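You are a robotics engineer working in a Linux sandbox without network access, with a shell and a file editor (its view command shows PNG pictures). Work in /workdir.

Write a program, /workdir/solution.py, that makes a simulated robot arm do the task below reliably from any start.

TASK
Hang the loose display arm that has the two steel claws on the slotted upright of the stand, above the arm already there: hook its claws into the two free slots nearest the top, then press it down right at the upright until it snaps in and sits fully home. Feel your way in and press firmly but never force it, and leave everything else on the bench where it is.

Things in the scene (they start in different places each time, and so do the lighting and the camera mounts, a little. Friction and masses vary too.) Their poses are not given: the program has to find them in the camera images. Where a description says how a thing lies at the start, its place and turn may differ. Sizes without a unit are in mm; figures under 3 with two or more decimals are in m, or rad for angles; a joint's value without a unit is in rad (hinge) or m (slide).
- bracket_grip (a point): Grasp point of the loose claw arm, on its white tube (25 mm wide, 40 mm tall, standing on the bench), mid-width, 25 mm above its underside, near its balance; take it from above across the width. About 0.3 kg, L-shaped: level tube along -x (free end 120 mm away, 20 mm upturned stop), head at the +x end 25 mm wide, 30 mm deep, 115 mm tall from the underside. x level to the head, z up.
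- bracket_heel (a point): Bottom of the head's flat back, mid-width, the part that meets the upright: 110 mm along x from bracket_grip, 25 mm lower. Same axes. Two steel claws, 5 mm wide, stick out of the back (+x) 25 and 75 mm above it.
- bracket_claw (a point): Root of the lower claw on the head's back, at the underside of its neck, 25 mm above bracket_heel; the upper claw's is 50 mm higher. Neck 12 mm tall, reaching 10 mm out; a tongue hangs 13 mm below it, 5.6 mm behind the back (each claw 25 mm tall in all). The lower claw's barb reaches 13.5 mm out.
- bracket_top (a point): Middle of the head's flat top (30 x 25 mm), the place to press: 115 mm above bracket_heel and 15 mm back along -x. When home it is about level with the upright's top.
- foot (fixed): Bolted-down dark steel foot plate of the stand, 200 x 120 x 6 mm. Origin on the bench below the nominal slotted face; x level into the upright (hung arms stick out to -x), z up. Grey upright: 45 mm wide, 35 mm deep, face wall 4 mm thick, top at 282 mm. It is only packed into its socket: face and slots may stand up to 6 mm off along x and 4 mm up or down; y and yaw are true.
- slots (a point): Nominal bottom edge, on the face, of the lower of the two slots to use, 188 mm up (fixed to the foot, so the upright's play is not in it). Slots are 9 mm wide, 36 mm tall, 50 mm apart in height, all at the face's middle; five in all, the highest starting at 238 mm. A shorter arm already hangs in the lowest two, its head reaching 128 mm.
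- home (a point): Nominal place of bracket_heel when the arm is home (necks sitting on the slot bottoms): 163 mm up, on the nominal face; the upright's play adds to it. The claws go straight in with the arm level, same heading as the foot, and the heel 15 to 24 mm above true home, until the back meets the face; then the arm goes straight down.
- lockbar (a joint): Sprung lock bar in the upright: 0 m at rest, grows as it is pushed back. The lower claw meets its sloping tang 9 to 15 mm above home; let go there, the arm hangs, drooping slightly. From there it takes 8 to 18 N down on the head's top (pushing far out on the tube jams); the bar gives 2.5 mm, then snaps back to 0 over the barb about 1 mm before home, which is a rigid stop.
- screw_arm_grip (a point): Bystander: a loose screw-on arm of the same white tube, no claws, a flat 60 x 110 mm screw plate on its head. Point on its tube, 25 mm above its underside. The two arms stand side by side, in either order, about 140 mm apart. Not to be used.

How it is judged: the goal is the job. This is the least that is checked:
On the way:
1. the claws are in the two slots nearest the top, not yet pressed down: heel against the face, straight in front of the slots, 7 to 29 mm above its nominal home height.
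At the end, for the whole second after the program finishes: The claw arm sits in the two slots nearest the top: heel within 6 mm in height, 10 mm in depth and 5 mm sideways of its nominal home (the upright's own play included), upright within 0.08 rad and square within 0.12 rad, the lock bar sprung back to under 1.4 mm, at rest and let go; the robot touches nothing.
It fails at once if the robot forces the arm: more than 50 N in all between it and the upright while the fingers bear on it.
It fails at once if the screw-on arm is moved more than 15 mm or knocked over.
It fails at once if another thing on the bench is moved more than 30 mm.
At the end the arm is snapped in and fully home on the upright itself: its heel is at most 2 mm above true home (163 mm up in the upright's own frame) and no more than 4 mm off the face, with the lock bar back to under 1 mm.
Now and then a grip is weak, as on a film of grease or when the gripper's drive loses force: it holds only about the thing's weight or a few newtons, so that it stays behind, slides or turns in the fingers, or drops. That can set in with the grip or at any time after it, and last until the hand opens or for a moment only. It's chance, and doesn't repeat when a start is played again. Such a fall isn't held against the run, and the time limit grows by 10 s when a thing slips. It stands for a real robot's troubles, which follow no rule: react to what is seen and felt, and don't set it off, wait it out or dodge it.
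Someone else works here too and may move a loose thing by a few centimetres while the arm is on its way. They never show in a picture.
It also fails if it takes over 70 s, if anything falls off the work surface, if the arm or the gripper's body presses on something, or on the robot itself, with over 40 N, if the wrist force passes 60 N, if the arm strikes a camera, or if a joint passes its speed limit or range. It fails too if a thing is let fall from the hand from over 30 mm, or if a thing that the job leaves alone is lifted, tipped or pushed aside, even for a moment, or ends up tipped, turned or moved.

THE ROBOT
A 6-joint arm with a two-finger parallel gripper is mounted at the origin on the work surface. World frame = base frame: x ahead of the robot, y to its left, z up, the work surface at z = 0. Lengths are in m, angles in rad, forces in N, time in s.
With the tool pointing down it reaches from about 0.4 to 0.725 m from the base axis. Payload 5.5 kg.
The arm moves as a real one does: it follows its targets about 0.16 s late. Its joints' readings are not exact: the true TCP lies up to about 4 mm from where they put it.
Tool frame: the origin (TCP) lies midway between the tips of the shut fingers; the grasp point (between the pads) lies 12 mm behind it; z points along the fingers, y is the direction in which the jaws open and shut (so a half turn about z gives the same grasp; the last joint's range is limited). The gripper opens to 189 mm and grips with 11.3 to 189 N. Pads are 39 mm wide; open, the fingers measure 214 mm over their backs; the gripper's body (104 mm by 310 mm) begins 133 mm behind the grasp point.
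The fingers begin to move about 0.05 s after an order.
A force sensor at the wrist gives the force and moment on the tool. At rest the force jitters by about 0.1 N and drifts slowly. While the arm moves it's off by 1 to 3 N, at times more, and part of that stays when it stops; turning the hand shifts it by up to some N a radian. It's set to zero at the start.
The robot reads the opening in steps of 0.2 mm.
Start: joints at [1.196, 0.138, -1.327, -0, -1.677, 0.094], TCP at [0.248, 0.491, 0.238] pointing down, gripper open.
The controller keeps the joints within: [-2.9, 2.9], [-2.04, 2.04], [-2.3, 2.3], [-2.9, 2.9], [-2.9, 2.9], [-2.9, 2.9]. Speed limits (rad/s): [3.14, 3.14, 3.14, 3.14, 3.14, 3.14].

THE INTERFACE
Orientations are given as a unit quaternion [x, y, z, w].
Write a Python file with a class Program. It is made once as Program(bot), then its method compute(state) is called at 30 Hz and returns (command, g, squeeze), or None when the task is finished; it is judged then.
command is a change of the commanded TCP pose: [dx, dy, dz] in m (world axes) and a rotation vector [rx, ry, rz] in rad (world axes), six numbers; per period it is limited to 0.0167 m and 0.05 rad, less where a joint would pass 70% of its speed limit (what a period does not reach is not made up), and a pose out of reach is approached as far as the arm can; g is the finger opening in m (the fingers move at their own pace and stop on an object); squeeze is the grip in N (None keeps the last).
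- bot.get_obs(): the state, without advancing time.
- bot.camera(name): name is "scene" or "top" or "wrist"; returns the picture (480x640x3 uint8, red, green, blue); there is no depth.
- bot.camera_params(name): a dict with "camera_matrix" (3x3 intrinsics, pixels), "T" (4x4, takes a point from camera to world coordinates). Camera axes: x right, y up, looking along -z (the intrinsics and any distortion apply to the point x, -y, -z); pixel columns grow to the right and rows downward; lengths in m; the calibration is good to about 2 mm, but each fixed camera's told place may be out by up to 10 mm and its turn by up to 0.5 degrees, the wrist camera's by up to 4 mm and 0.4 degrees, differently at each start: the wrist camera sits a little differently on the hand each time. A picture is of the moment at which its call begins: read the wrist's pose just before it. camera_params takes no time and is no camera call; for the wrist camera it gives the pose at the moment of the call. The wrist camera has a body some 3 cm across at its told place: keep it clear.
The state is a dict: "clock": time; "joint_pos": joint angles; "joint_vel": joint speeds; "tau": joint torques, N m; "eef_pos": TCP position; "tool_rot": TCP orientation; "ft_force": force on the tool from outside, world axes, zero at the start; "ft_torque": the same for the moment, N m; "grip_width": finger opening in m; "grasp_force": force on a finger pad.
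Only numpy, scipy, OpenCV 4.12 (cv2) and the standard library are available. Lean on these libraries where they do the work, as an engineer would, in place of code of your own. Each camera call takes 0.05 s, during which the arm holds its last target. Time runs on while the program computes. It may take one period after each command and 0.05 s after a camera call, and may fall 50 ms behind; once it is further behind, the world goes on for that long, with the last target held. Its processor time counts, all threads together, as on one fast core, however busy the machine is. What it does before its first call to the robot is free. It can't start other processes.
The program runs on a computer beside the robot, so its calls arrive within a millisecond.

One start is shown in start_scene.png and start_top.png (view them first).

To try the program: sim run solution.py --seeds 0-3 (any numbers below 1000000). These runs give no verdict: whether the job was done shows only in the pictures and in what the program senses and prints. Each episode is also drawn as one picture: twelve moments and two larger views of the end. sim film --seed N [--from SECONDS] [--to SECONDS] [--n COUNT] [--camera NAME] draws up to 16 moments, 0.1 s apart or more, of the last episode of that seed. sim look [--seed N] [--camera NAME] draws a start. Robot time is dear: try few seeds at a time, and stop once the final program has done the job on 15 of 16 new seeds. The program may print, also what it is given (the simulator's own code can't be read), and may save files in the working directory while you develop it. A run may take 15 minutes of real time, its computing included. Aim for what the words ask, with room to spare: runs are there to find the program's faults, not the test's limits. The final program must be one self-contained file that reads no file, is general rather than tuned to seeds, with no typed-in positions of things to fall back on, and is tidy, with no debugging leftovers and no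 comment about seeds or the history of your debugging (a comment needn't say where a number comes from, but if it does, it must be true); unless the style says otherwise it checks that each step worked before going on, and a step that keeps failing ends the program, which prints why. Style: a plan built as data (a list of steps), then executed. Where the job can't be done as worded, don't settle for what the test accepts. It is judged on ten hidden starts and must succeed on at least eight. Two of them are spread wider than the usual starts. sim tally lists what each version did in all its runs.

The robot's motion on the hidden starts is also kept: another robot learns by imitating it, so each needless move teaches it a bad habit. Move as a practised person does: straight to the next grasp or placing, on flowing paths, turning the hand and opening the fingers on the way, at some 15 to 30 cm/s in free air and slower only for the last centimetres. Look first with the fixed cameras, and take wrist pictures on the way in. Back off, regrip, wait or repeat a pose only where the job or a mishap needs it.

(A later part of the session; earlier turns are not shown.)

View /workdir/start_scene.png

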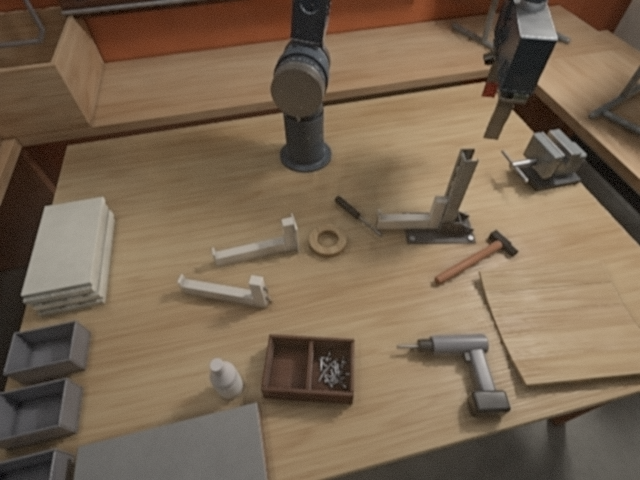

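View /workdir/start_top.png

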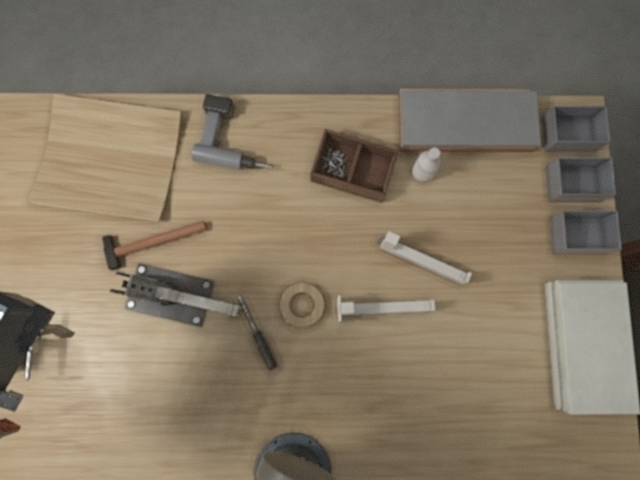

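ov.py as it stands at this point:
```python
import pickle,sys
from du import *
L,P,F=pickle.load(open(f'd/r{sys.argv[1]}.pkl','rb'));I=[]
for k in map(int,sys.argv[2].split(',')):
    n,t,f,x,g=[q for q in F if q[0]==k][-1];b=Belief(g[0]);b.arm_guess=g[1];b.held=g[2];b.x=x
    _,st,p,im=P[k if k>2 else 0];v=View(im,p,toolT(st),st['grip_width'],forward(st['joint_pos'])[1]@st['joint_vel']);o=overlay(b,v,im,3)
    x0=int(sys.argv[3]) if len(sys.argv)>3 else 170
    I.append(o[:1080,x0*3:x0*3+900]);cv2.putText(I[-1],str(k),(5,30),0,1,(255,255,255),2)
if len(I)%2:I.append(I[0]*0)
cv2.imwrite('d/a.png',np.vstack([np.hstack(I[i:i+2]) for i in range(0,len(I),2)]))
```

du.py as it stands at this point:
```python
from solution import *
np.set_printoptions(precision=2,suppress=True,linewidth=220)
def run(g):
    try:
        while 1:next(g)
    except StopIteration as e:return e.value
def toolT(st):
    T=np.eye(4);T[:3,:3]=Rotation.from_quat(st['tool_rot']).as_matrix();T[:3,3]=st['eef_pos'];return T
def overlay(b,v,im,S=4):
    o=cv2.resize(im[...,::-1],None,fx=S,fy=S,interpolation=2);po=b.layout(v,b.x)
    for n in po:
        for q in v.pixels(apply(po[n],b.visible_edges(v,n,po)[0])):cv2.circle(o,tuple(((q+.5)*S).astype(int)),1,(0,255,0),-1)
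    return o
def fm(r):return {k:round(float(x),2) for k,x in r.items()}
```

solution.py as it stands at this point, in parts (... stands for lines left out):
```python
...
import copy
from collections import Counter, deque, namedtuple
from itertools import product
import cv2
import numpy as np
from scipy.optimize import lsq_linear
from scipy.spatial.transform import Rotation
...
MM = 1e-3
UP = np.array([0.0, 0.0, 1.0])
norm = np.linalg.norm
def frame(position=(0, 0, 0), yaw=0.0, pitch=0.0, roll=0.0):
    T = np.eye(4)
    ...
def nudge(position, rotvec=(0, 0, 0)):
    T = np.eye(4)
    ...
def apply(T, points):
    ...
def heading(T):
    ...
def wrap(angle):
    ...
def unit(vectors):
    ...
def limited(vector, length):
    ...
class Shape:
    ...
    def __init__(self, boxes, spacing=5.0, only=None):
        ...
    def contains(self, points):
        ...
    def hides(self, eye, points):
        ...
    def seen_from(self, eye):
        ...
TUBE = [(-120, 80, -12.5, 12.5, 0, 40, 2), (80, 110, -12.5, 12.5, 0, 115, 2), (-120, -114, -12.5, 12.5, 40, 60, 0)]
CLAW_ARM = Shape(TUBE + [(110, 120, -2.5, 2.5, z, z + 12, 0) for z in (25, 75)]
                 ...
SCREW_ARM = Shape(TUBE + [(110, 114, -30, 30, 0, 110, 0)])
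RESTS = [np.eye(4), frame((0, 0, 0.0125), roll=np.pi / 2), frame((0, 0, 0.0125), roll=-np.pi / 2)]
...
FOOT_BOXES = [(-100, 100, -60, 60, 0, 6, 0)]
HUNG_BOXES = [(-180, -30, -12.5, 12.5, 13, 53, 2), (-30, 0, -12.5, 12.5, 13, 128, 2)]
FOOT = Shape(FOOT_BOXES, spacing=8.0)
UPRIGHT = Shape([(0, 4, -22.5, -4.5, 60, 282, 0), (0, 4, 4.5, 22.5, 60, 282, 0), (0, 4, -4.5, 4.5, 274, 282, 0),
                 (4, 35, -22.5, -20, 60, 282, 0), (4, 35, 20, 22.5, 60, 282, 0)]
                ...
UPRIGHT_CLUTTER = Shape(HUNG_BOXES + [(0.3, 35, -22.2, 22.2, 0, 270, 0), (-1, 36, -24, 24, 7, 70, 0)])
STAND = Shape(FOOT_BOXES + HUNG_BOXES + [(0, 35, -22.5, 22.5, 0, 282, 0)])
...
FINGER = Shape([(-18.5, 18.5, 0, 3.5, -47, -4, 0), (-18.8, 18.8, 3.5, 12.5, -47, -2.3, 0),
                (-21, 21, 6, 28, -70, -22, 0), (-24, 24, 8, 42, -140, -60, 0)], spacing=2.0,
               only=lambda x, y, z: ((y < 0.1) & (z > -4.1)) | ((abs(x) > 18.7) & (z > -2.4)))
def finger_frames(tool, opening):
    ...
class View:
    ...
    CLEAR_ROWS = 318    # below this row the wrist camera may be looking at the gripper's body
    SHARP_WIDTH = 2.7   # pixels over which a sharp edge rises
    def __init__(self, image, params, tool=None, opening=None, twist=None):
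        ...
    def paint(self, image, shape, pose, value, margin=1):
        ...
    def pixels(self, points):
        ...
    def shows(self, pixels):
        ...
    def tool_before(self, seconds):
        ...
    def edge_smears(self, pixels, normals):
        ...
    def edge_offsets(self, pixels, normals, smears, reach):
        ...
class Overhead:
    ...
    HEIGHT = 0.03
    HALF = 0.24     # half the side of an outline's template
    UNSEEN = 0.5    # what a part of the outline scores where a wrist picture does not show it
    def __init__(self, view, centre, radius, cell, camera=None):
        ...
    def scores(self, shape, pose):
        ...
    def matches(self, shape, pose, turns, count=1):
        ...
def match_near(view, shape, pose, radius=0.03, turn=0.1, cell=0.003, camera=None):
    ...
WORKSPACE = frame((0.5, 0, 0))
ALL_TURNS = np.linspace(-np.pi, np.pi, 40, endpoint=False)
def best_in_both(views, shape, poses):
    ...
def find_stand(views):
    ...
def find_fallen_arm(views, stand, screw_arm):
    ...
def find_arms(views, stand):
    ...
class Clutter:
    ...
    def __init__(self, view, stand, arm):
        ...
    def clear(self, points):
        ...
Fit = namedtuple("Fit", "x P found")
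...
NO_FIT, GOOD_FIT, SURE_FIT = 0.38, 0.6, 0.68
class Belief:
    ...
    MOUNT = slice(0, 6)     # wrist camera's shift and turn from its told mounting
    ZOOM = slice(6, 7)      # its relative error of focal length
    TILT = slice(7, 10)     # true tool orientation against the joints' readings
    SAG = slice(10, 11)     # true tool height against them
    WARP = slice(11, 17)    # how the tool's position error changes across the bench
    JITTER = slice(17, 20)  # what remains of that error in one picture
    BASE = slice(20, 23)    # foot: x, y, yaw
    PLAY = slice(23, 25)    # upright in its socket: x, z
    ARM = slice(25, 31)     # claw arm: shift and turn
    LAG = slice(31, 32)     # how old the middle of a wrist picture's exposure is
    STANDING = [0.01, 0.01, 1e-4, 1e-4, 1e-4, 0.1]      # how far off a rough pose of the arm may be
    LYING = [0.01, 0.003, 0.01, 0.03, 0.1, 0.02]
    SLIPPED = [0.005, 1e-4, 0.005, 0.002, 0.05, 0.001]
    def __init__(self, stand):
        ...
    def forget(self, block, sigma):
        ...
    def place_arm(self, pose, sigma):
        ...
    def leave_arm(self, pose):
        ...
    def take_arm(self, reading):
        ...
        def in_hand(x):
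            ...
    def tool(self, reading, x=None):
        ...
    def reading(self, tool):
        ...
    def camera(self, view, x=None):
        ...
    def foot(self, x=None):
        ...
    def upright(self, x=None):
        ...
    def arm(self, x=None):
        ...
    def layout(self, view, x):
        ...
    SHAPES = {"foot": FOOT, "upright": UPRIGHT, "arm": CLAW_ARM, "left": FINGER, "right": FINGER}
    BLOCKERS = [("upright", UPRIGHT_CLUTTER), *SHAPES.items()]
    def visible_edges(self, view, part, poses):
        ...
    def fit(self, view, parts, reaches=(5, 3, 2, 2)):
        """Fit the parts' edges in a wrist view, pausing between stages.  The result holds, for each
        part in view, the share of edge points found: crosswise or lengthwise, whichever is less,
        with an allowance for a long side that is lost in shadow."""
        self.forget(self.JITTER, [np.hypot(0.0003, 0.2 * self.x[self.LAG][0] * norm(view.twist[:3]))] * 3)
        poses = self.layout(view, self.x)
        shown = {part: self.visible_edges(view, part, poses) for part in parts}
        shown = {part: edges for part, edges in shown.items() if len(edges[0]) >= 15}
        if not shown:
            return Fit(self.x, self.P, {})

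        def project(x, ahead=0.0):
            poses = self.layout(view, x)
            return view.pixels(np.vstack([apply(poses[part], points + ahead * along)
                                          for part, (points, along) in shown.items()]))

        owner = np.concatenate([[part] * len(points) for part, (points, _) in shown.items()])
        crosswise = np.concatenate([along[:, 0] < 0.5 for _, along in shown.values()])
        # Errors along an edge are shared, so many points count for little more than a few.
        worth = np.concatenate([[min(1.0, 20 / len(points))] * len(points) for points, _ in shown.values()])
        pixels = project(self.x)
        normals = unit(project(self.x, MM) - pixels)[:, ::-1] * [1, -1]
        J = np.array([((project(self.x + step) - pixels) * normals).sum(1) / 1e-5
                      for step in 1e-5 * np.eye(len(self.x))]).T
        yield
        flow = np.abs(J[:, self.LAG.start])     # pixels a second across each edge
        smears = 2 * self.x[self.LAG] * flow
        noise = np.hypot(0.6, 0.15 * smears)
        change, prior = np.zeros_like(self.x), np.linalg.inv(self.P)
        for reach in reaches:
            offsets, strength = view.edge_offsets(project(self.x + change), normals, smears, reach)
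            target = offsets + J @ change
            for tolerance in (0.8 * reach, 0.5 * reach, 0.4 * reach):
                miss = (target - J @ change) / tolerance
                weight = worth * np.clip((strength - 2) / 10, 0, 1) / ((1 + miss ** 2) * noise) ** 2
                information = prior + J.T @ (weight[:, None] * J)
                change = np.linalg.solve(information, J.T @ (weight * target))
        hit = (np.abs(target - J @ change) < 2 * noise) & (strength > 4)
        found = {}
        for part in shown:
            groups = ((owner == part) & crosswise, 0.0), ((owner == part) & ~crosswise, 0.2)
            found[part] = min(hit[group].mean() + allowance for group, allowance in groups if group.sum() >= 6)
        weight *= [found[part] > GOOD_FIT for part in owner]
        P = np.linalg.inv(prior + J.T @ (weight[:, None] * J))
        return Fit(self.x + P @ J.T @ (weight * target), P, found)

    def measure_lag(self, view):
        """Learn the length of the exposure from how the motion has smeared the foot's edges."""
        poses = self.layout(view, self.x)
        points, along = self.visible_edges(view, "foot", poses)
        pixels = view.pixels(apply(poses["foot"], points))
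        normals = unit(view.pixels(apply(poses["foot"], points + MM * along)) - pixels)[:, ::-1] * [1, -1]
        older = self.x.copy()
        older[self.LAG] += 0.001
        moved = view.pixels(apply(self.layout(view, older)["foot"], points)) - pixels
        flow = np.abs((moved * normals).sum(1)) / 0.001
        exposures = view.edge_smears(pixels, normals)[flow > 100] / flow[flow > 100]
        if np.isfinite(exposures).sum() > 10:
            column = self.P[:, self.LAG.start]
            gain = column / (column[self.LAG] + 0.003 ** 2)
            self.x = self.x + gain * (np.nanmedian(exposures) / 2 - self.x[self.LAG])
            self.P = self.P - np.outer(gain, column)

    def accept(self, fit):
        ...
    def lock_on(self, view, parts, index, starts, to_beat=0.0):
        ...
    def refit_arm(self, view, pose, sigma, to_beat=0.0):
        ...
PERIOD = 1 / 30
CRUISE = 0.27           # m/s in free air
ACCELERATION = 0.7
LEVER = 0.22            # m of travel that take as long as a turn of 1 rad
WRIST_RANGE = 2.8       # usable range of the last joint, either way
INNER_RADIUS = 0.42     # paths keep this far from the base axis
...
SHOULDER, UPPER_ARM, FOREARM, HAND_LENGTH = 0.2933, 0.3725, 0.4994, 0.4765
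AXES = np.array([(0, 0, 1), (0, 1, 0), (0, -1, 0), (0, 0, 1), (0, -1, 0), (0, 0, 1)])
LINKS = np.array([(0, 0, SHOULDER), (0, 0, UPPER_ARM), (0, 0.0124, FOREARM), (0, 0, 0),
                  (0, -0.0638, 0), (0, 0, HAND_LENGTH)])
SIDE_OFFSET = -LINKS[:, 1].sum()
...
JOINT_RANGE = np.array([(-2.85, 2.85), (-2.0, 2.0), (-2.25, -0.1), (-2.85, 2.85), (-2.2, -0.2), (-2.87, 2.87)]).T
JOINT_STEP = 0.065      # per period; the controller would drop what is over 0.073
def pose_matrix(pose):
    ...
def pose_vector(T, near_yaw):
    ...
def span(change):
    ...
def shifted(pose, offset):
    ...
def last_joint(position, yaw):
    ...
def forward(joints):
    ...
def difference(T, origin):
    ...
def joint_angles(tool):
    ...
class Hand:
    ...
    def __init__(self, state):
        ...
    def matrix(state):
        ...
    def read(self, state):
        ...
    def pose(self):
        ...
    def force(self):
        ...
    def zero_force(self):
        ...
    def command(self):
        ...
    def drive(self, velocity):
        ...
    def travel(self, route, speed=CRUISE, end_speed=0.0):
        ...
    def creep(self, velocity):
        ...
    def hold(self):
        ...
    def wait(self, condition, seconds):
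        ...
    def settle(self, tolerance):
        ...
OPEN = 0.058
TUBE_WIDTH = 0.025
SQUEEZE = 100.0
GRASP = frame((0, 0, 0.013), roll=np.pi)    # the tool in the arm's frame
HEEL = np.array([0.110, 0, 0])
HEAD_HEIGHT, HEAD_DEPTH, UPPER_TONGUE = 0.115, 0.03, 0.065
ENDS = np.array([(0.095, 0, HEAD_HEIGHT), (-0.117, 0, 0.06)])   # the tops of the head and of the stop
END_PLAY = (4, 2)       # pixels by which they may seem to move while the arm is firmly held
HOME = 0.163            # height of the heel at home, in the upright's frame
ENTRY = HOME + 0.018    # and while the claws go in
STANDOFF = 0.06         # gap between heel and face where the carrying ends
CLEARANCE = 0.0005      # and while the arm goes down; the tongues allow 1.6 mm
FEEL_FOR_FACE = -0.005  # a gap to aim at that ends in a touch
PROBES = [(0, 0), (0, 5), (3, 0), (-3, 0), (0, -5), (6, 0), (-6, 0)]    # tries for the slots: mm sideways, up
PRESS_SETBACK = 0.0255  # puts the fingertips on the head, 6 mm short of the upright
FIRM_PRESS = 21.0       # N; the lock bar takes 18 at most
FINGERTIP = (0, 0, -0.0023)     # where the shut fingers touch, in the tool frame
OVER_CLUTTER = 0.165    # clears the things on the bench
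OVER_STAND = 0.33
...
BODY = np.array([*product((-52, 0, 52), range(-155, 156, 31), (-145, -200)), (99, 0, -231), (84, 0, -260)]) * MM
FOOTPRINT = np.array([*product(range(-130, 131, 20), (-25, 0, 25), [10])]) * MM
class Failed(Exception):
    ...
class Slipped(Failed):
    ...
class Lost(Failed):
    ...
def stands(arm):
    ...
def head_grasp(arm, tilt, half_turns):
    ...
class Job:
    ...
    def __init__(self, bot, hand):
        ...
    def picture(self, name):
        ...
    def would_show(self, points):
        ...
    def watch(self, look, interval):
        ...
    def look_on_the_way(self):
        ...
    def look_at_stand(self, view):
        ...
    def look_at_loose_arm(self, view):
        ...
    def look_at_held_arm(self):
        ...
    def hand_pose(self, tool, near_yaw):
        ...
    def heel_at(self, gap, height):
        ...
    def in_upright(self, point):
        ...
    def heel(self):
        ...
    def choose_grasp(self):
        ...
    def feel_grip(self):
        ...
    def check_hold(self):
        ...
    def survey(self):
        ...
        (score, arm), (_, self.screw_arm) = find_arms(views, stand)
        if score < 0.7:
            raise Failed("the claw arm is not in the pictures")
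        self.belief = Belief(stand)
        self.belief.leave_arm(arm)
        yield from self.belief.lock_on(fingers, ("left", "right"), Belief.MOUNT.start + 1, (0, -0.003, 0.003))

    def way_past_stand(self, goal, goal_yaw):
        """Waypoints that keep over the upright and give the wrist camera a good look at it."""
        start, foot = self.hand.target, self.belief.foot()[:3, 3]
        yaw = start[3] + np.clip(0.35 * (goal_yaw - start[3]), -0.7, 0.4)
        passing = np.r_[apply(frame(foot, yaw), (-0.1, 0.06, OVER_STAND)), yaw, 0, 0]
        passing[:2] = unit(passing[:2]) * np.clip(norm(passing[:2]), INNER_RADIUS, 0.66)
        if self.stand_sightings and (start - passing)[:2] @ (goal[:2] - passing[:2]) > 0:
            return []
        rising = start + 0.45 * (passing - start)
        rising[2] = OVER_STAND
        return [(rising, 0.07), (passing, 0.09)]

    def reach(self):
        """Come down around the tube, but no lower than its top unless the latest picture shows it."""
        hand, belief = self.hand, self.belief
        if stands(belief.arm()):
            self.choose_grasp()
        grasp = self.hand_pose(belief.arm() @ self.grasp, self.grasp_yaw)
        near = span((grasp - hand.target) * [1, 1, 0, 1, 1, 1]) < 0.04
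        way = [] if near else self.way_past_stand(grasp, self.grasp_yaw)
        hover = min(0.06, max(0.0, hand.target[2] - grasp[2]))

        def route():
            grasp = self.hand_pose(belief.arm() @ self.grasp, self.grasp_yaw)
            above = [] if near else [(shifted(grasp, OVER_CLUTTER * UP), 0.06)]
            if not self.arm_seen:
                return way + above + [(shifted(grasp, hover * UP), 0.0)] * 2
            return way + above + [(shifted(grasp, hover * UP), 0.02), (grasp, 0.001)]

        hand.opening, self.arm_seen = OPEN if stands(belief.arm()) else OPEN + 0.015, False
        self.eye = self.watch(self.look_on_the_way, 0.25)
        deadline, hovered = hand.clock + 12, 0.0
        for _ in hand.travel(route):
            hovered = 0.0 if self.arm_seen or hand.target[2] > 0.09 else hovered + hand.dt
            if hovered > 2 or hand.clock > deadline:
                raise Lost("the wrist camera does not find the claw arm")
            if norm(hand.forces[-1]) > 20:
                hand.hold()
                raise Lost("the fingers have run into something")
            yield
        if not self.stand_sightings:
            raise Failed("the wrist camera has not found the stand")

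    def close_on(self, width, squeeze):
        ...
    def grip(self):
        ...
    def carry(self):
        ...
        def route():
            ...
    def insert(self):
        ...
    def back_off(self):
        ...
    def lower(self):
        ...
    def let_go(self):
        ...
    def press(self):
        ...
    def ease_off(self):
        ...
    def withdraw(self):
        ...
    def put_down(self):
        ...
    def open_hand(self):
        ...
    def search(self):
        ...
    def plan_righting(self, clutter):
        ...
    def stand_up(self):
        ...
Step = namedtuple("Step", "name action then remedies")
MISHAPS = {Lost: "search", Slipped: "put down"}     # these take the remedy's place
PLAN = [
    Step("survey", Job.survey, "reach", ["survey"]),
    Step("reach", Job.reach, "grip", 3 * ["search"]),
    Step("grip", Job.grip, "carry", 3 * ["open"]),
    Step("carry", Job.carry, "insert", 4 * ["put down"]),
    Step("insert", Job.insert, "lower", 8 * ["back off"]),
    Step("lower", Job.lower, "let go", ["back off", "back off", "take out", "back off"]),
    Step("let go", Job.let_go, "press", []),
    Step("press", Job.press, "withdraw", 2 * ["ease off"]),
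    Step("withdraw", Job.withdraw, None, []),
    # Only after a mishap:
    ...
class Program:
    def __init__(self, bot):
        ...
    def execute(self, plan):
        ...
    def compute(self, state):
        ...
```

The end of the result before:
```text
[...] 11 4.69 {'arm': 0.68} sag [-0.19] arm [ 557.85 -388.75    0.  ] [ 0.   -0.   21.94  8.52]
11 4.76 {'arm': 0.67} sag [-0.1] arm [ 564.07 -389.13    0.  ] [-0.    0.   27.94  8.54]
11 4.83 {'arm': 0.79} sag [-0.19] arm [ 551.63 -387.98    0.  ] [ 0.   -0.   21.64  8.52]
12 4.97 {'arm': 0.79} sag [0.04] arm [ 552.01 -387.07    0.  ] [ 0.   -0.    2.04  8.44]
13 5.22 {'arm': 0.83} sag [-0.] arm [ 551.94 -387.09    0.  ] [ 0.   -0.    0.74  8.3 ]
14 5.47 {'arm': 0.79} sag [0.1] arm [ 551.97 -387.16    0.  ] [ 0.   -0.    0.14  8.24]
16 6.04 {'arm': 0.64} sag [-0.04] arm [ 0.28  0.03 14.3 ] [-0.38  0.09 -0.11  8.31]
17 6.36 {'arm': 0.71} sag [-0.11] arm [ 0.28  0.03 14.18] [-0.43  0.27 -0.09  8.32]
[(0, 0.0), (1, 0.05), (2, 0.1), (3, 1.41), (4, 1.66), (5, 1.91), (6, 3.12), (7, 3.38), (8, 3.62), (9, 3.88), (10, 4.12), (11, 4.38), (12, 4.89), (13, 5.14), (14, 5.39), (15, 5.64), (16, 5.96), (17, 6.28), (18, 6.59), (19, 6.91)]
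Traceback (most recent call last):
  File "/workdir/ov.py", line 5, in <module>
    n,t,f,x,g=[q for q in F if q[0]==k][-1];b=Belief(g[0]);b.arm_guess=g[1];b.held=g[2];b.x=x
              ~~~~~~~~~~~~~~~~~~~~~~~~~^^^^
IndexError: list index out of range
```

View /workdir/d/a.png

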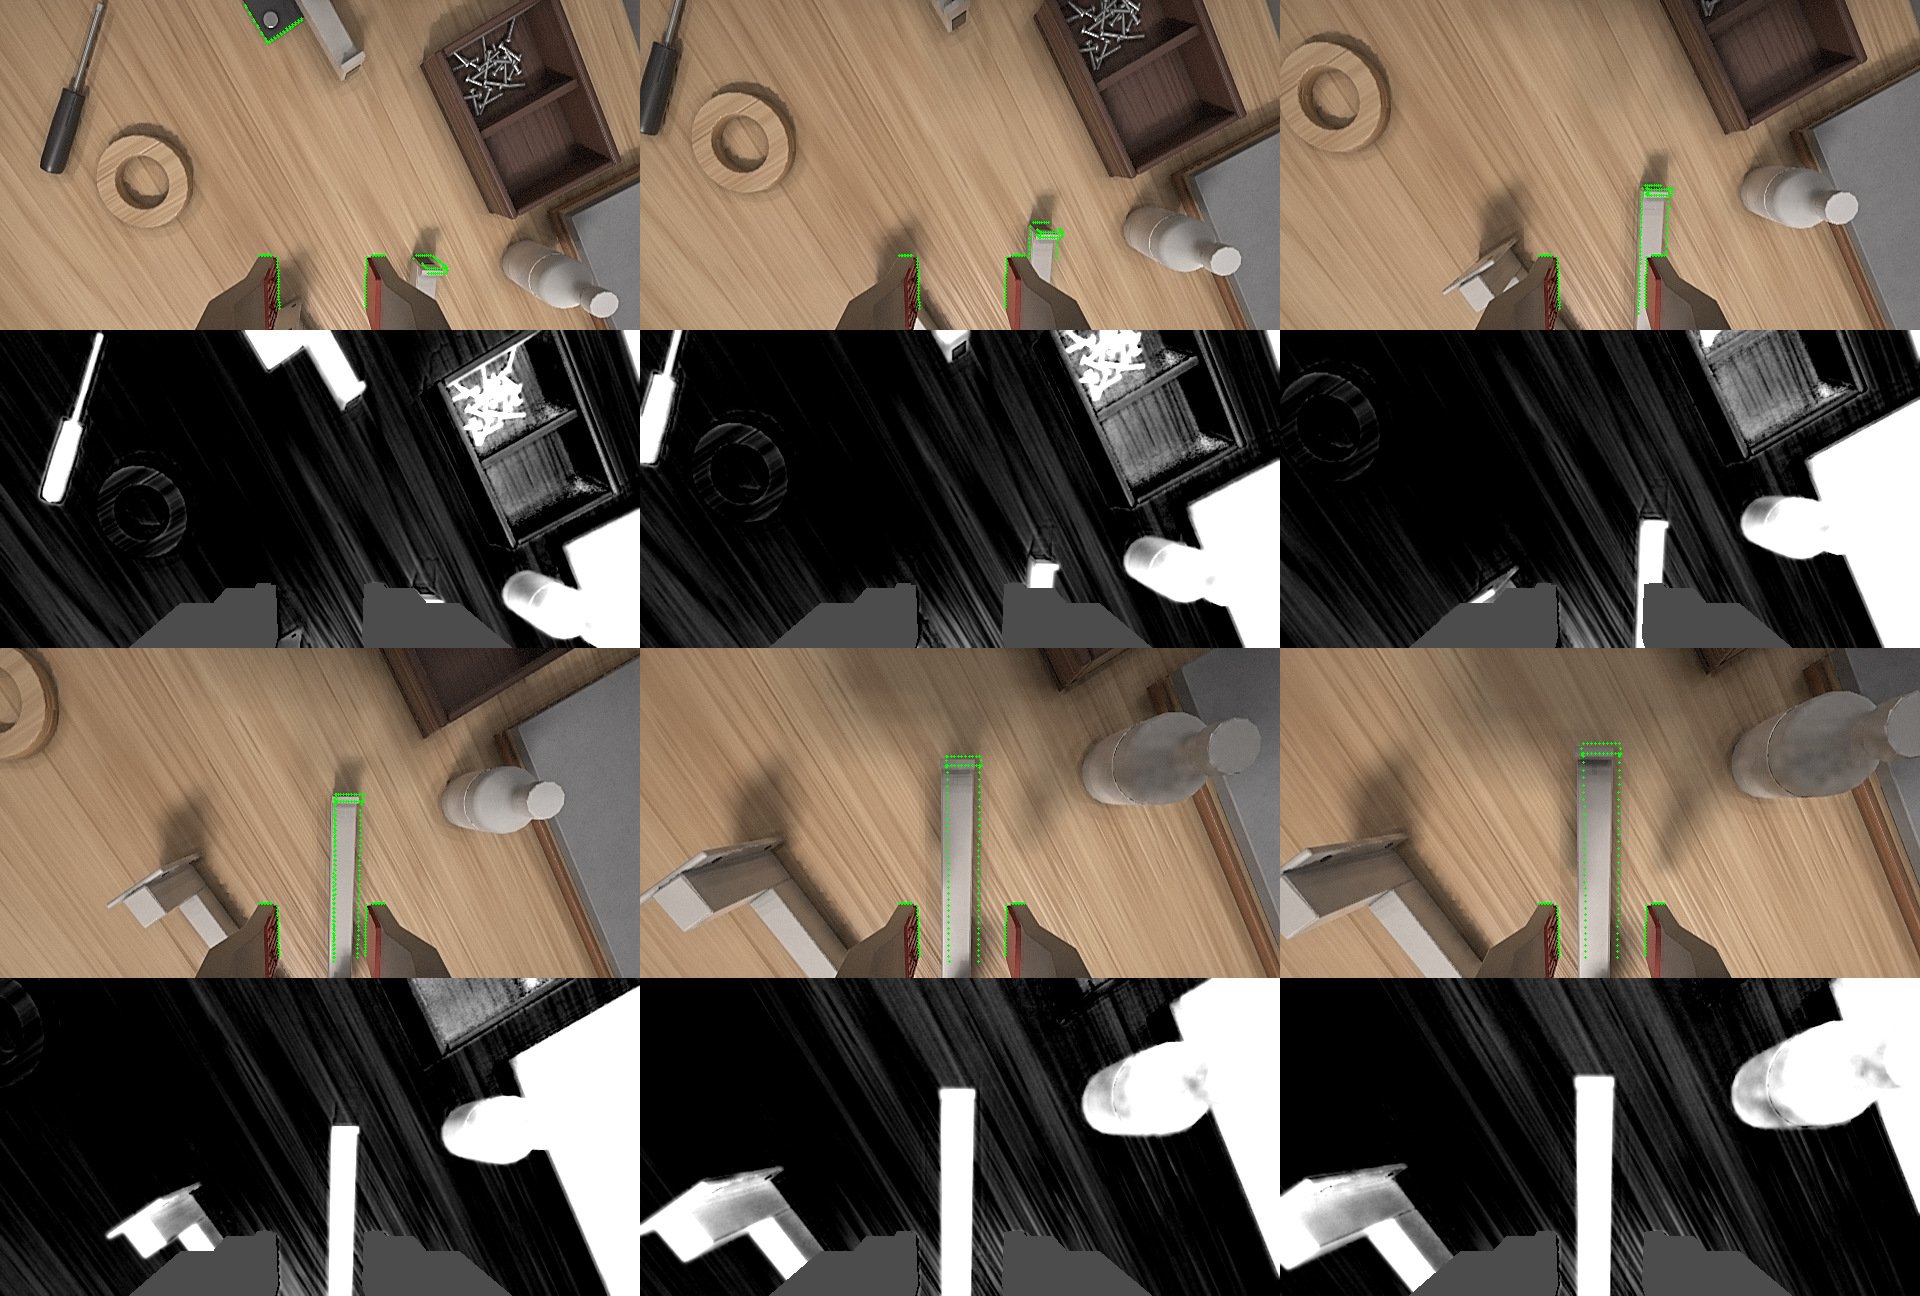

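```bash
cd /workdir && python3 ov.py 211 11,13,14,17
```

View /workdir/d/a.png

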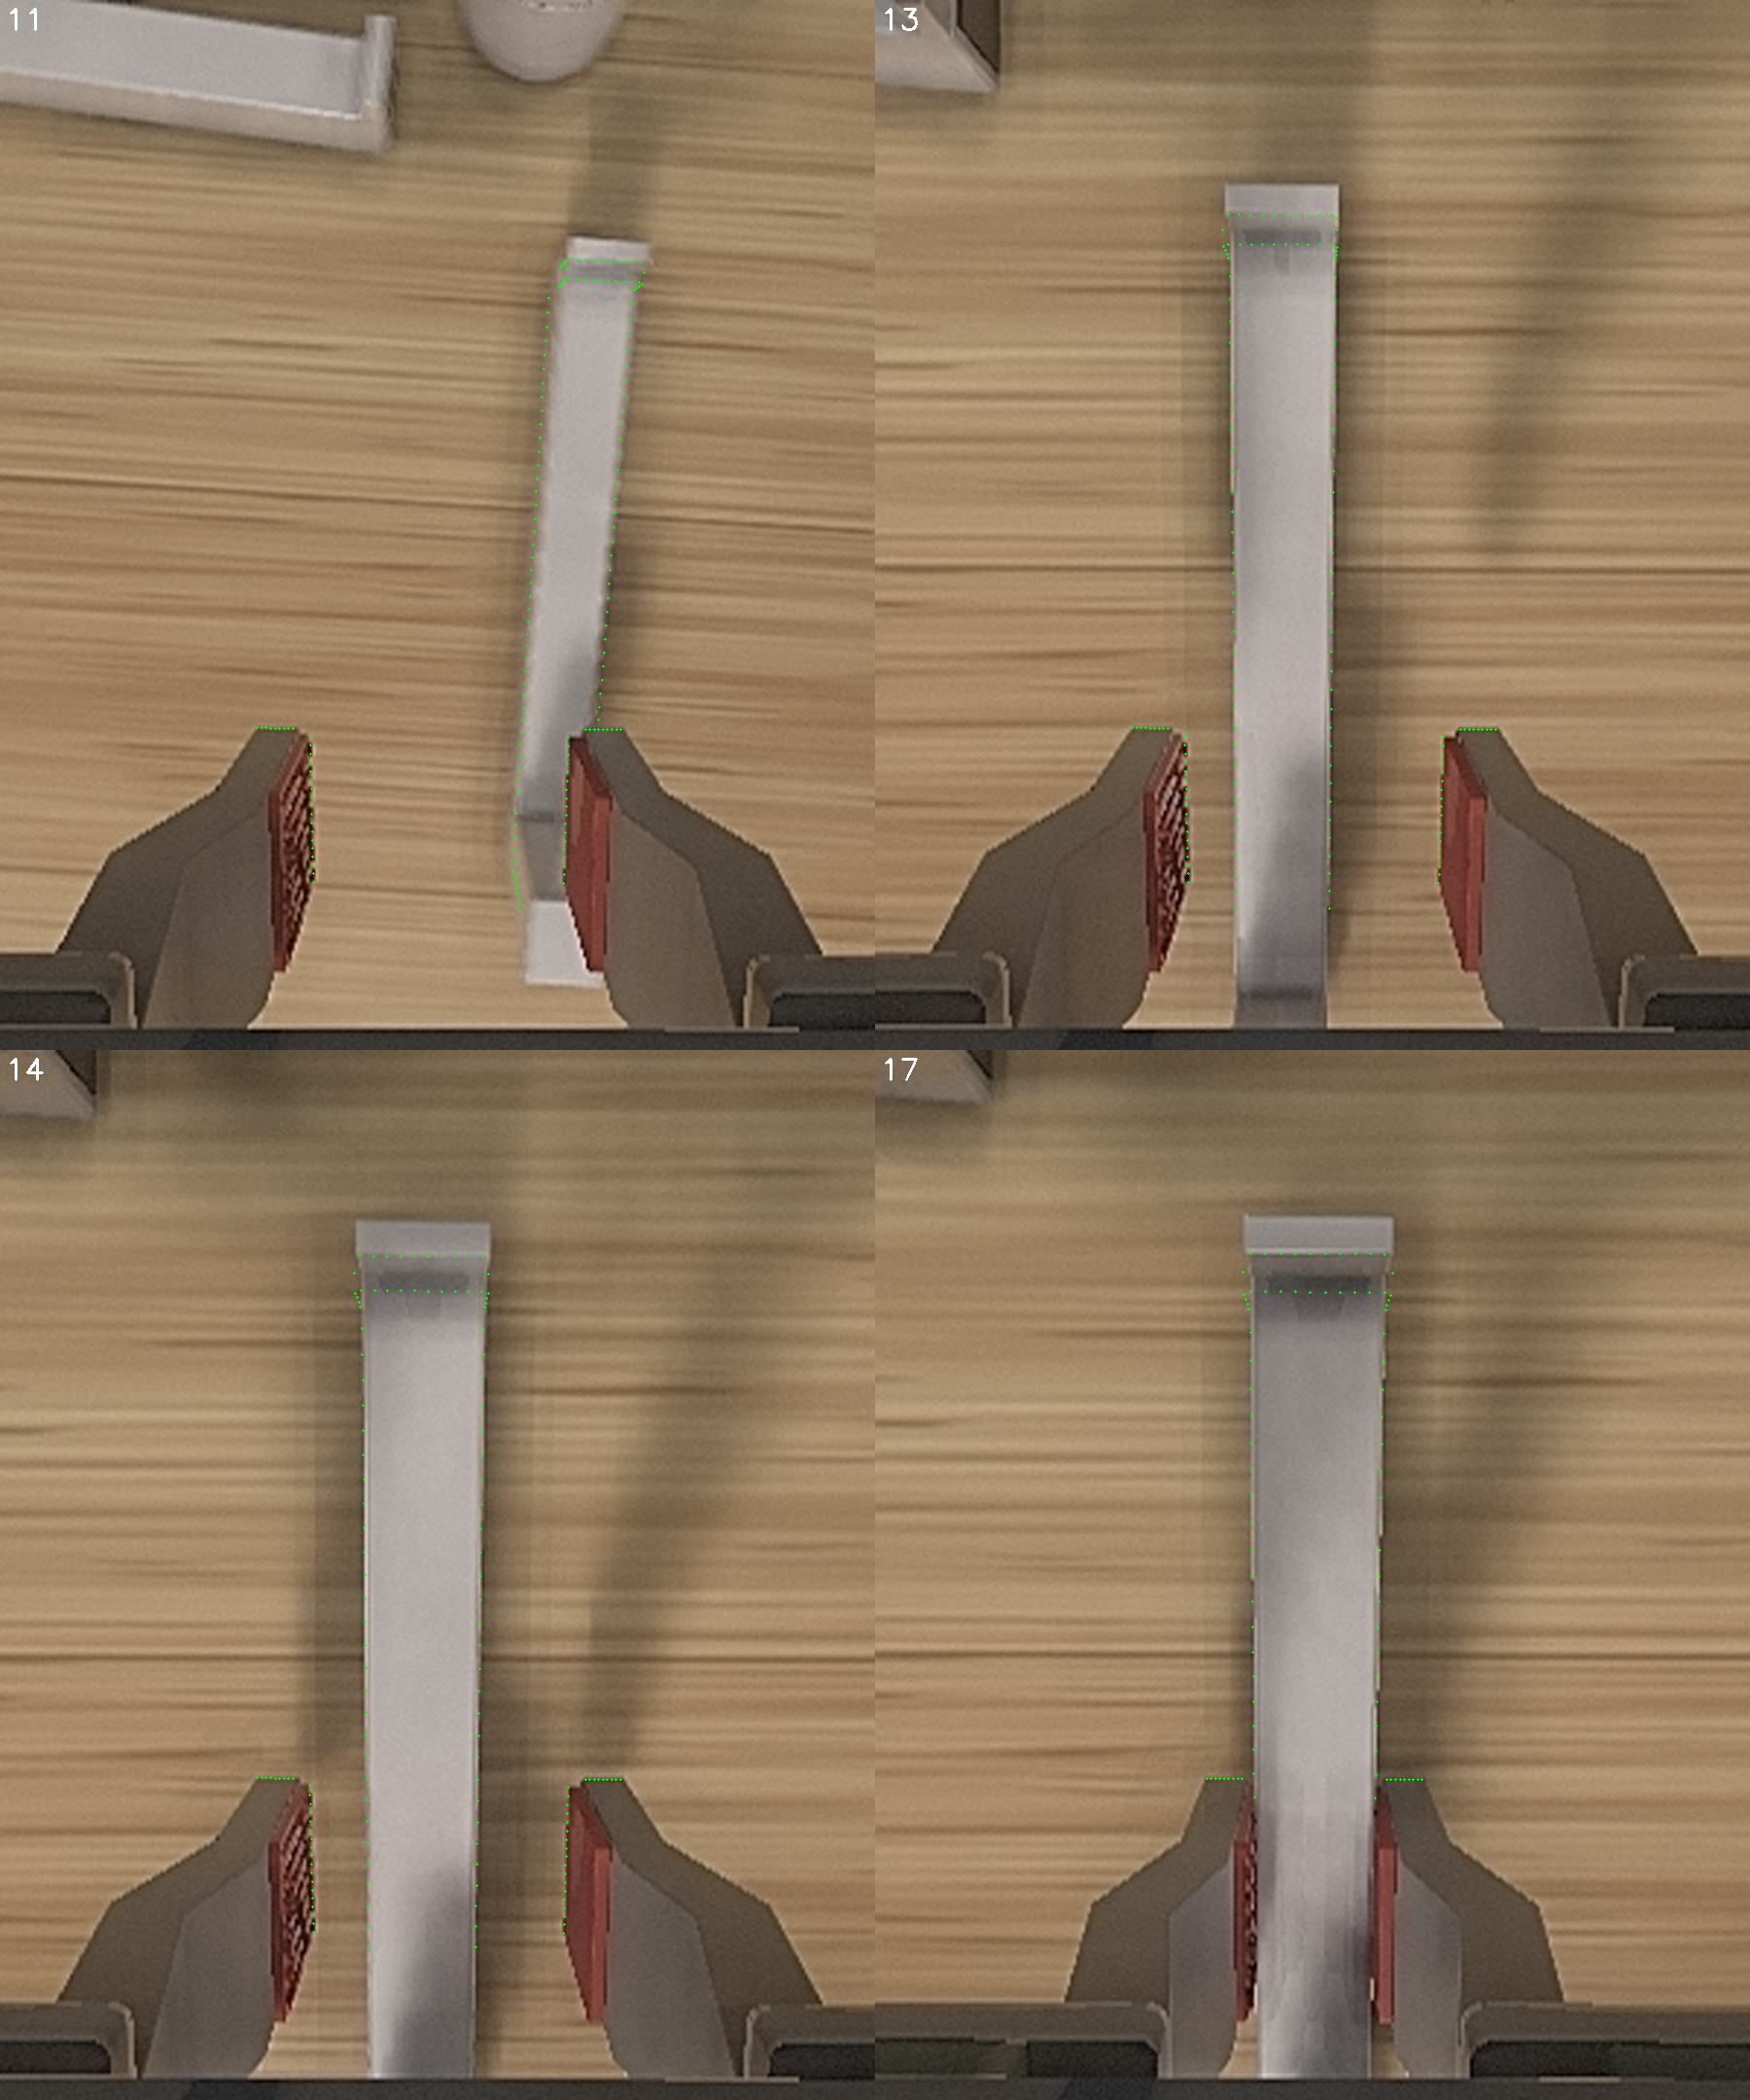

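```bash
cd /workdir && cp solution.py old.py && python3 - <<'E'
v=open('vis.py').read();a=open('act.py').read()
def rep(s,o,n):
    assert s.count(o)==1,o
    return s.replace(o,n)
v=rep(v,"        weight *= [found[part]",'''        if "arm" in found and not self.held and self.misplaces_stop(view, self.x + change):
            found["arm"] -= 0.25
        weight *= [found[part]''')
v=rep(v,"    def measure_lag(self, view):",'''    def misplaces_stop(self, view, x):
        """Whether the arm's outline fails to end at its stop, whose edges and shadow look alike."""
        pose = self.layout(view, x)["arm"]
        pixels = view.pixels(apply(pose, [(-0.117, 0, 0.058), (-0.123, 0, 0.058)]))
        if not (-0.115 < np.linalg.inv(pose)[0, 3] < 0 and view.shows(pixels).all()):
            return False
        columns, rows = pixels.round().astype(int).T
        on, beyond = view.grey[rows, columns]
        return view.seen[rows, columns].all() and on - beyond < 0.3

    def measure_lag(self, view):''')
a=rep(a,"FEEL_FOR_FACE = -0.005","FEEL_FOR_FACE = -0.008")
open('vis.py','w').write(v);open('act.py','w').write(a)
E
cat vis.py act.py > solution.py; python3 rp.py 211 | cut -c1-210 | head -18; for s in 209 210 100 101 0 3 7 10; do python3 rp.py $s | grep "reach.*arm\|carry" | head -11 | sed "s/.*\(\[{.*}\]\).*/\1/; s/'arm': //g; s/[{}]//g" | tr '\n' ' '; echo; done
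```

```text
211 old {'pick': array([-107.15,    0.52,  184.79]), 'end': array([-107.99,    0.07,  184.87])} [ 0.84  0.45 -0.08] [8.72] 2
3 reach [{'foot': 0.98, 'upright': 0.51}] [-106.22    0.85  188.46] [5.] [ 532. -399.    0.]
4 reach [{'foot': 1.0, 'upright': 0.66}] [-106.33   -0.14  185.34] [8.97] [ 532. -399.    0.]
5 reach [{'foot': 0.98, 'upright': 0.93}] [-106.36    0.3   185.08] [8.32] [ 532. -399.    0.]
6 reach [{'arm': 0.81}, {'arm': 0.89}] [-106.38    0.34  185.13] [8.33] [ 536.58 -397.2    -0.  ]
7 reach [{'arm': 0.87}] [-106.45    0.33  185.13] [8.38] [ 536.62 -397.14   -0.  ]
8 reach [{'arm': 0.9}] [-106.66    0.35  185.03] [8.37] [ 536.72 -396.5    -0.  ]
9 reach [{'arm': 0.87}] [-106.96    0.41  184.86] [8.43] [ 536.82 -395.91    0.  ]
10 reach [{'arm': 0.84}] [-107.2     0.48  184.75] [8.51] [ 536.89 -395.52    0.  ]
11 reach [{'arm': -0.04}, {'arm': 0.7}, {'arm': 0.45}, {'arm': 0.68}, {'arm': 0.42}, {'arm': 0.54}] [-107.21    0.47  184.76] [8.53] [ 557.93 -389.12    0.  ]
12 reach [{'arm': 1.0}] [-107.54    0.43  184.76] [9.26] [ 558.22 -387.48    0.  ]
13 reach [{'arm': 0.97}] [-107.53    0.42  184.74] [9.23] [ 558.17 -387.43    0.  ]
14 reach [{'arm': 1.0}] [-107.52    0.38  184.71] [9.19] [ 558.11 -387.46    0.  ]
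15 grip [] [-107.52    0.38  184.71] [9.19] [ 558.11 -387.46    0.  ]
16 carry [{'arm': 1.0}] [-107.59    0.48  184.86] [9.27] [ 6.17  0.03 14.31]
17 carry [{'arm': 0.96}] [-107.6     0.49  184.86] [9.29] [ 6.14  0.03 14.23]
18 carry [{'arm': 1.0}] [-107.61    0.51  184.92] [9.27] [ 6.22  0.03 14.53]
19 carry [{'arm': 1.0}] [-107.63    0.53  184.96] [9.27] [ 6.22  0.04 14.77]
[0.86] [0.91] [0.96] [0.97] [0.98] [0.97] [0.9] [0.97] [0.97] [1.0] [1.0] 
[0.91] [0.96] [-0.15, 0.94] [0.94] [0.94] [0.96] [1.0] [1.0] [1.0] [1.0] [1.0, 'foot': 1.0] 
[0.81, 0.82, 0.81, 0.81, 0.77] [0.71] [0.74] [0.68] [0.58, 1.0] [0.85] [1.0] [1.0] [1.0] [1.0] [1.0] 
[0.6, 0.93] [0.82] [1.0] [0.64, 0.64, 0.29, 0.32, 0.29, 0.32] [1.0] [1.0] [1.0] [1.0] [1.0] [1.0, 'foot': 0.69] [1.0, 'foot': 0.98] 
[0.85] [0.83] [0.87] [0.87] [1.0] [0.97] [0.88] [1.0] [1.0] [1.0] [1.0] 
[0.96] [0.95] [0.93] [-0.0, 1.0] [0.98] [0.82] [1.0] [0.97] [1.0] [1.0] [1.0] 
[0.95] [1.0] [1.0] [1.0] [1.0] [0.85] [0.94] [1.0] [1.0] [1.0] [1.0] 
[0.95] [0.86] [0.83] [1.0] [0.92] [0.97] [0.71] [1.0] [1.0] [1.0] [1.0]
```

```bash
cd /workdir && cat > kin.py <<'E'
import pickle
from du import *
L,P,F=pickle.load(open('d/r211.pkl','rb'));st0=P[0][1];MNT=np.linalg.solve(toolT(st0),P[0][2]['T']);K=P[0][2]['camera_matrix']
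class Bot:
    def camera_params(s,n):return dict(T=s.T@MNT,camera_matrix=K)
rng=np.random.default_rng(1);bad=0;N=150
UP_=Shape([(0,35,-22.5,22.5,0,282,0)])
FING=np.array([*product((-20,20),(-45,0,45),(0,-60))])*MM
for i in range(N):
    while 1:
        sp=np.array([rng.uniform(.38,.72),rng.uniform(.0,.38),0]);ap=np.array([rng.uniform(.40,.70),rng.uniform(-.48,-.15),0])
        if norm(sp)<.73 and .42<norm(ap)<.73 and norm(sp-ap)>.38:break
    stand=frame(sp,np.radians(rng.uniform(55,120)));arm=frame(ap,rng.uniform(-3.14,3.14))
    bot=Bot();h=Hand(st0);j=Job(bot,h);b=j.belief=Belief(stand);b.leave_arm(arm);hist=[forward(h.joints)[0]]*5;t=0
    R=dict(n=0,clear=1,err=0,j5=0,t=0)
    def go(g,name):
        global t
        k=0
        for _ in g:
            h.command();T=forward(h.joints)[0];hist.append(T);bot.T=hist[-5];h.reading=bot.T;h.clock+=PERIOD;j.arm_seen=True;k+=1
            if name=='reach' and k%6==0 and j.would_show(apply(stand,[(0,0,0),(.015,0,.28)])).all():R['n']+=1;j.stand_sightings+=1
            pts=np.vstack([BODY,FING]+([apply(b.arm(),CLAW_ARM.corners.reshape(-1,3))] if b.held else []))
            q=apply(np.linalg.solve(stand,T),pts);R['clear']=min(R['clear'],norm(np.maximum(0,np.maximum(UP_.low-q,q-UP_.high)),axis=1).min())
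            R['j5']=max(R['j5'],-h.joints[4])
    try:go(j.reach(),'reach')
    except Failed as e:R['fail']=str(e)
    def err():
        for _ in range(30):h.command()
        d=difference(forward(h.joints)[0],pose_matrix(h.target));R['err']=max(R['err'],norm(d[:3]),norm(d[3:])*.2)
    err();h.reading=forward(h.joints)[0];b.take_arm(h.reading);j.check_hold=lambda:0;go(j.carry(),'carry');err();R['t']=h.clock
    h.target=j.heel_at(0,ENTRY);err()
    tool=stand@nudge((-PRESS_SETBACK,0,.172+.115+.008))@nudge(-j.grasp[:3,3])@j.grasp
    lean=np.clip((norm(tool[:2,3])-.7)/.45,0,.08);tool[:3,:3]=nudge((0,0,0),lean*unit(np.cross(tool[:3,3],UP)))[:3,:3]@tool[:3,:3];h.target=j.hand_pose(tool,j.hang_yaw);err()
    if R['n']<2 or R['clear']<.025 or R['err']>.0005 or R['j5']>2.05 or 'fail' in R:bad+=1;print(sp[:2],'%.0f'%np.degrees(heading(stand)),ap[:2],'%.1f'%heading(arm),{k:round(v,3) if not isinstance(v,str) else v for k,v in R.items()})
print(bad,N)
E
python3 kin.py
```

```text
[0.43 0.15] 104 [ 0.46 -0.39] -1.4 {'n': 7, 'clear': np.float64(0.001), 'err': np.float64(0.0), 'j5': np.float64(1.841), 't': 8.267}
[0.42 0.24] 98 [ 0.51 -0.24] -0.4 {'n': 7, 'clear': np.float64(0.018), 'err': np.float64(0.0), 'j5': np.float64(1.829), 't': 6.9}
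[0.42 0.08] 75 [ 0.49 -0.38] 0.5 {'n': 6, 'clear': np.float64(0.015), 'err': np.float64(0.0), 'j5': np.float64(1.855), 't': 6.7}
[0.42 0.08] 106 [ 0.57 -0.35] 0.7 {'n': 6, 'clear': np.float64(0.014), 'err': np.float64(0.0), 'j5': np.float64(1.855), 't': 6.667}
[0.39 0.07] 65 [ 0.6  -0.29] 2.8 {'n': 3, 'clear': np.float64(0.0), 'err': np.float64(0.0), 'j5': np.float64(1.852), 't': 6.9}
[0.43 0.19] 73 [ 0.44 -0.24] -2.3 {'n': 6, 'clear': np.float64(0.001), 'err': np.float64(0.0), 'j5': np.float64(1.833), 't': 8.2}
[0.43 0.15] 69 [ 0.41 -0.45] -0.5 {'n': 8, 'clear': np.float64(0.013), 'err': np.float64(0.0), 'j5': np.float64(1.845), 't': 7.433}
[0.42 0.04] 96 [ 0.54 -0.45] 0.7 {'n': 6, 'clear': np.float64(0.022), 'err': np.float64(0.0), 'j5': np.float64(1.857), 't': 7.067}
[0.42 0.15] 92 [ 0.44 -0.3 ] -2.3 {'n': 6, 'clear': np.float64(0.018), 'err': np.float64(0.0), 'j5': np.float64(1.85), 't': 7.233}
[0.39 0.06] 79 [ 0.49 -0.3 ] 2.4 {'n': 3, 'clear': np.float64(0.0), 'err': np.float64(0.0), 'j5': np.float64(1.852), 't': 6.233}
[0.46 0.06] 97 [ 0.5  -0.45] -0.8 {'n': 8, 'clear': np.float64(0.005), 'err': np.float64(0.0), 'j5': np.float64(1.853), 't': 7.933}
[0.44 0.11] 89 [ 0.41 -0.44] -1.6 {'n': 7, 'clear': np.float64(0.005), 'err': np.float64(0.0), 'j5': np.float64(1.848), 't': 8.367}
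[0.43 0.17] 98 [ 0.53 -0.21] -0.6 {'n': 7, 'clear': np.float64(0.0), 'err': np.float64(0.0), 'j5': np.float64(1.84), 't': 6.9}
13 150
```

```bash
cd /workdir && python3 - <<'E'
s=open('kin.py').read()
s=s.replace("R['clear']=min(R['clear'],norm(np.maximum(0,np.maximum(UP_.low-q,q-UP_.high)),axis=1).min())","d=norm(np.maximum(0,np.maximum(UP_.low-q,q-UP_.high)),axis=1)\n            if d.min()<R['clear']:R['clear']=float(d.min());R['at']='%s %d %s'%(name,d.argmin(),apply(np.linalg.solve(stand,T),(0,0,0)))")
s=s.replace("R['clear']<.025","R['clear']<.03").replace("round(v,3) if","round(float(v),3) if")
open('kin.py','w').write(s)
E
python3 kin.py | cut -c1-170
```

```text
[0.43 0.15] 104 [ 0.46 -0.39] -1.4 {'n': 7.0, 'clear': 0.001, 'err': 0.0, 'j5': 1.841, 't': 8.267, 'at': 'reach 74 [-0.04  0.03  0.28]'}
[0.42 0.24] 98 [ 0.51 -0.24] -0.4 {'n': 7.0, 'clear': 0.018, 'err': 0.0, 'j5': 1.829, 't': 6.9, 'at': 'reach 74 [-0.05  0.05  0.28]'}
[0.42 0.08] 75 [ 0.49 -0.38] 0.5 {'n': 6.0, 'clear': 0.015, 'err': 0.0, 'j5': 1.855, 't': 6.7, 'at': 'reach 74 [-0.04 -0.01  0.3 ]'}
[0.42 0.08] 106 [ 0.57 -0.35] 0.7 {'n': 6.0, 'clear': 0.014, 'err': 0.0, 'j5': 1.855, 't': 6.667, 'at': 'reach 74 [-0.06  0.01  0.29]'}
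[0.39 0.07] 65 [ 0.6  -0.29] 2.8 {'n': 3.0, 'clear': 0.0, 'err': 0.0, 'j5': 1.852, 't': 6.9, 'at': 'reach 68 [-0.01 -0.07  0.28]'}
[0.43 0.19] 73 [ 0.44 -0.24] -2.3 {'n': 6.0, 'clear': 0.001, 'err': 0.0, 'j5': 1.833, 't': 8.2, 'at': 'reach 74 [-0.04  0.04  0.28]'}
[0.43 0.15] 69 [ 0.41 -0.45] -0.5 {'n': 8.0, 'clear': 0.013, 'err': 0.0, 'j5': 1.845, 't': 7.433, 'at': 'reach 74 [-0.05  0.02  0.29]'}
[0.42 0.04] 96 [ 0.54 -0.45] 0.7 {'n': 6.0, 'clear': 0.022, 'err': 0.0, 'j5': 1.857, 't': 7.067, 'at': 'reach 74 [-0.05 -0.01  0.3 ]'}
[0.39 0.31] 99 [ 0.64 -0.18] 1.2 {'n': 6.0, 'clear': 0.025, 'err': 0.0, 'j5': 1.827, 't': 6.5, 'at': 'reach 78 [0.   0.07 0.31]'}
[0.45 0.18] 71 [ 0.52 -0.28] -2.5 {'n': 7.0, 'clear': 0.03, 'err': 0.0, 'j5': 1.846, 't': 7.333, 'at': 'reach 78 [-0.02  0.07  0.31]'}
[0.42 0.15] 92 [ 0.44 -0.3 ] -2.3 {'n': 6.0, 'clear': 0.018, 'err': 0.0, 'j5': 1.85, 't': 7.233, 'at': 'reach 74 [-0.05  0.01  0.29]'}
[0.39 0.06] 79 [ 0.49 -0.3 ] 2.4 {'n': 3.0, 'clear': 0.0, 'err': 0.0, 'j5': 1.852, 't': 6.233, 'at': 'reach 68 [-0.02 -0.04  0.28]'}
[0.45 0.21] 112 [ 0.63 -0.17] -2.3 {'n': 7.0, 'clear': 0.027, 'err': 0.0, 'j5': 1.844, 't': 6.767, 'at': 'reach 78 [0.02 0.07 0.31]'}
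[0.5  0.03] 102 [ 0.51 -0.37] -1.1 {'n': 7.0, 'clear': 0.027, 'err': 0.0, 'j5': 1.855, 't': 7.967, 'at': 'reach 74 [-0.04  0.08  0.28]'}
[0.46 0.06] 97 [ 0.5  -0.45] -0.8 {'n': 8.0, 'clear': 0.005, 'err': 0.0, 'j5': 1.853, 't': 7.933, 'at': 'reach 74 [-0.05  0.04  0.29]'}
[0.44 0.11] 89 [ 0.41 -0.44] -1.6 {'n': 7.0, 'clear': 0.005, 'err': 0.0, 'j5': 1.848, 't': 8.367, 'at': 'reach 74 [-0.04  0.03  0.29]'}
[0.5  0.01] 71 [ 0.53 -0.46] -1.8 {'n': 6.0, 'clear': 0.027, 'err': 0.0, 'j5': 1.856, 't': 8.4, 'at': 'reach 74 [-0.07  0.05  0.29]'}
[0.43 0.17] 98 [ 0.53 -0.21] -0.6 {'n': 7.0, 'clear': 0.0, 'err': 0.0, 'j5': 1.84, 't': 6.9, 'at': 'reach 74 [-0.04  0.04  0.27]'}
[0.42 0.32] 83 [ 0.58 -0.16] -2.0 {'n': 6.0, 'clear': 0.027, 'err': 0.0, 'j5': 1.805, 't': 7.8, 'at': 'reach 74 [-0.06  0.06  0.28]'}
[0.39 0.29] 92 [ 0.43 -0.27] 1.5 {'n': 6.0, 'clear': 0.03, 'err': 0.0, 'j5': 1.834, 't': 6.6, 'at': 'reach 78 [-0.01  0.07  0.31]'}
20 150
```

```bash
cd /workdir && python3 - <<'E'
a=open('act.py').read()
def rep(s,o,n):
    assert s.count(o)==1,o
    return s.replace(o,n)
def between(s,a_,b_,n):
    i=s.index(a_);j=s.index(b_,i) if b_ else len(s)
    return s[:i]+n+s[j:]
a=between(a,"    def way_past_stand","    def reach",'''    def way_past_stand(self, goal):
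        """Waypoints that keep over the upright and give the wrist camera a good look at it."""
        start, foot = self.hand.target, self.belief.foot()[:3, 3]
        yaw = start[3] + np.clip(0.35 * (goal[3] - start[3]), -0.7, 0.4)
        passing = np.r_[apply(frame(foot, yaw), (-0.1, 0.06, OVER_STAND)), yaw, 0, 0]
        passing[:2] = unit(passing[:2]) * np.clip(norm(passing[:2]), INNER_RADIUS, 0.66)
        onward = goal - passing
        if self.stand_sightings and (start - passing)[:2] @ onward[:2] > 0:
            return []
        past_upright = (foot[:2] - passing[:2]) @ unit(onward[:2]) + 0.15
        rising = start + 0.45 * (passing - start)
        leaving = passing + np.clip(past_upright / norm(onward[:2]), 0, 1) * onward
        rising[2] = leaving[2] = OVER_STAND
        return [(rising, 0.06), (passing, 0.09), (leaving, 0.09)]

''')
a=rep(a,"self.way_past_stand(grasp, self.grasp_yaw)","self.way_past_stand(grasp)")
open('act.py','w').write(a)
E
cat vis.py act.py > solution.py; sed -i 's/N=150/N=300/' kin.py; python3 kin.py | cut -c1-170
```

```text
Traceback (most recent call last):
  File "/workdir/kin.py", line 26, in <module>
    try:go(j.reach(),'reach')
        ~~^^^^^^^^^^^^^^^^^^^
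  File "/workdir/kin.py", line 19, in go
    for _ in g:
             ^
  File "/workdir/solution.py", line 916, in reach
    self.choose_grasp()
    ~~~~~~~~~~~~~~~~~^^
  File "/workdir/solution.py", line 869, in choose_grasp
    _, self.grasp_yaw, self.hang_yaw, half_turns = min(options)
                                                   ~~~^^^^^^^^^
ValueError: min() iterable argument is empty
```

```bash
cd /workdir && python3 - <<'E'
a=open('act.py').read()
o="        _, self.grasp_yaw, self.hang_yaw, half_turns = min(options)\n"
a=a.replace(o,'''        if not options:
            raise Failed("the last joint cannot turn the claw arm to the stand")
'''+o)
open('act.py','w').write(a)
s=open('kin.py').read()
s=s.replace("except Failed as e:R['fail']=str(e)","except Failed as e:print(sp,heading(stand),ap,heading(arm),e);continue")
open('kin.py','w').write(s)
E
cat vis.py act.py > solution.py; python3 kin.py | cut -c1-170
```

```text
[0.39 0.36 0.  ] 1.1674115536792904 [ 0.41 -0.41  0.  ] 2.2686817435965847 the last joint cannot turn the claw arm to the stand
0 300
```

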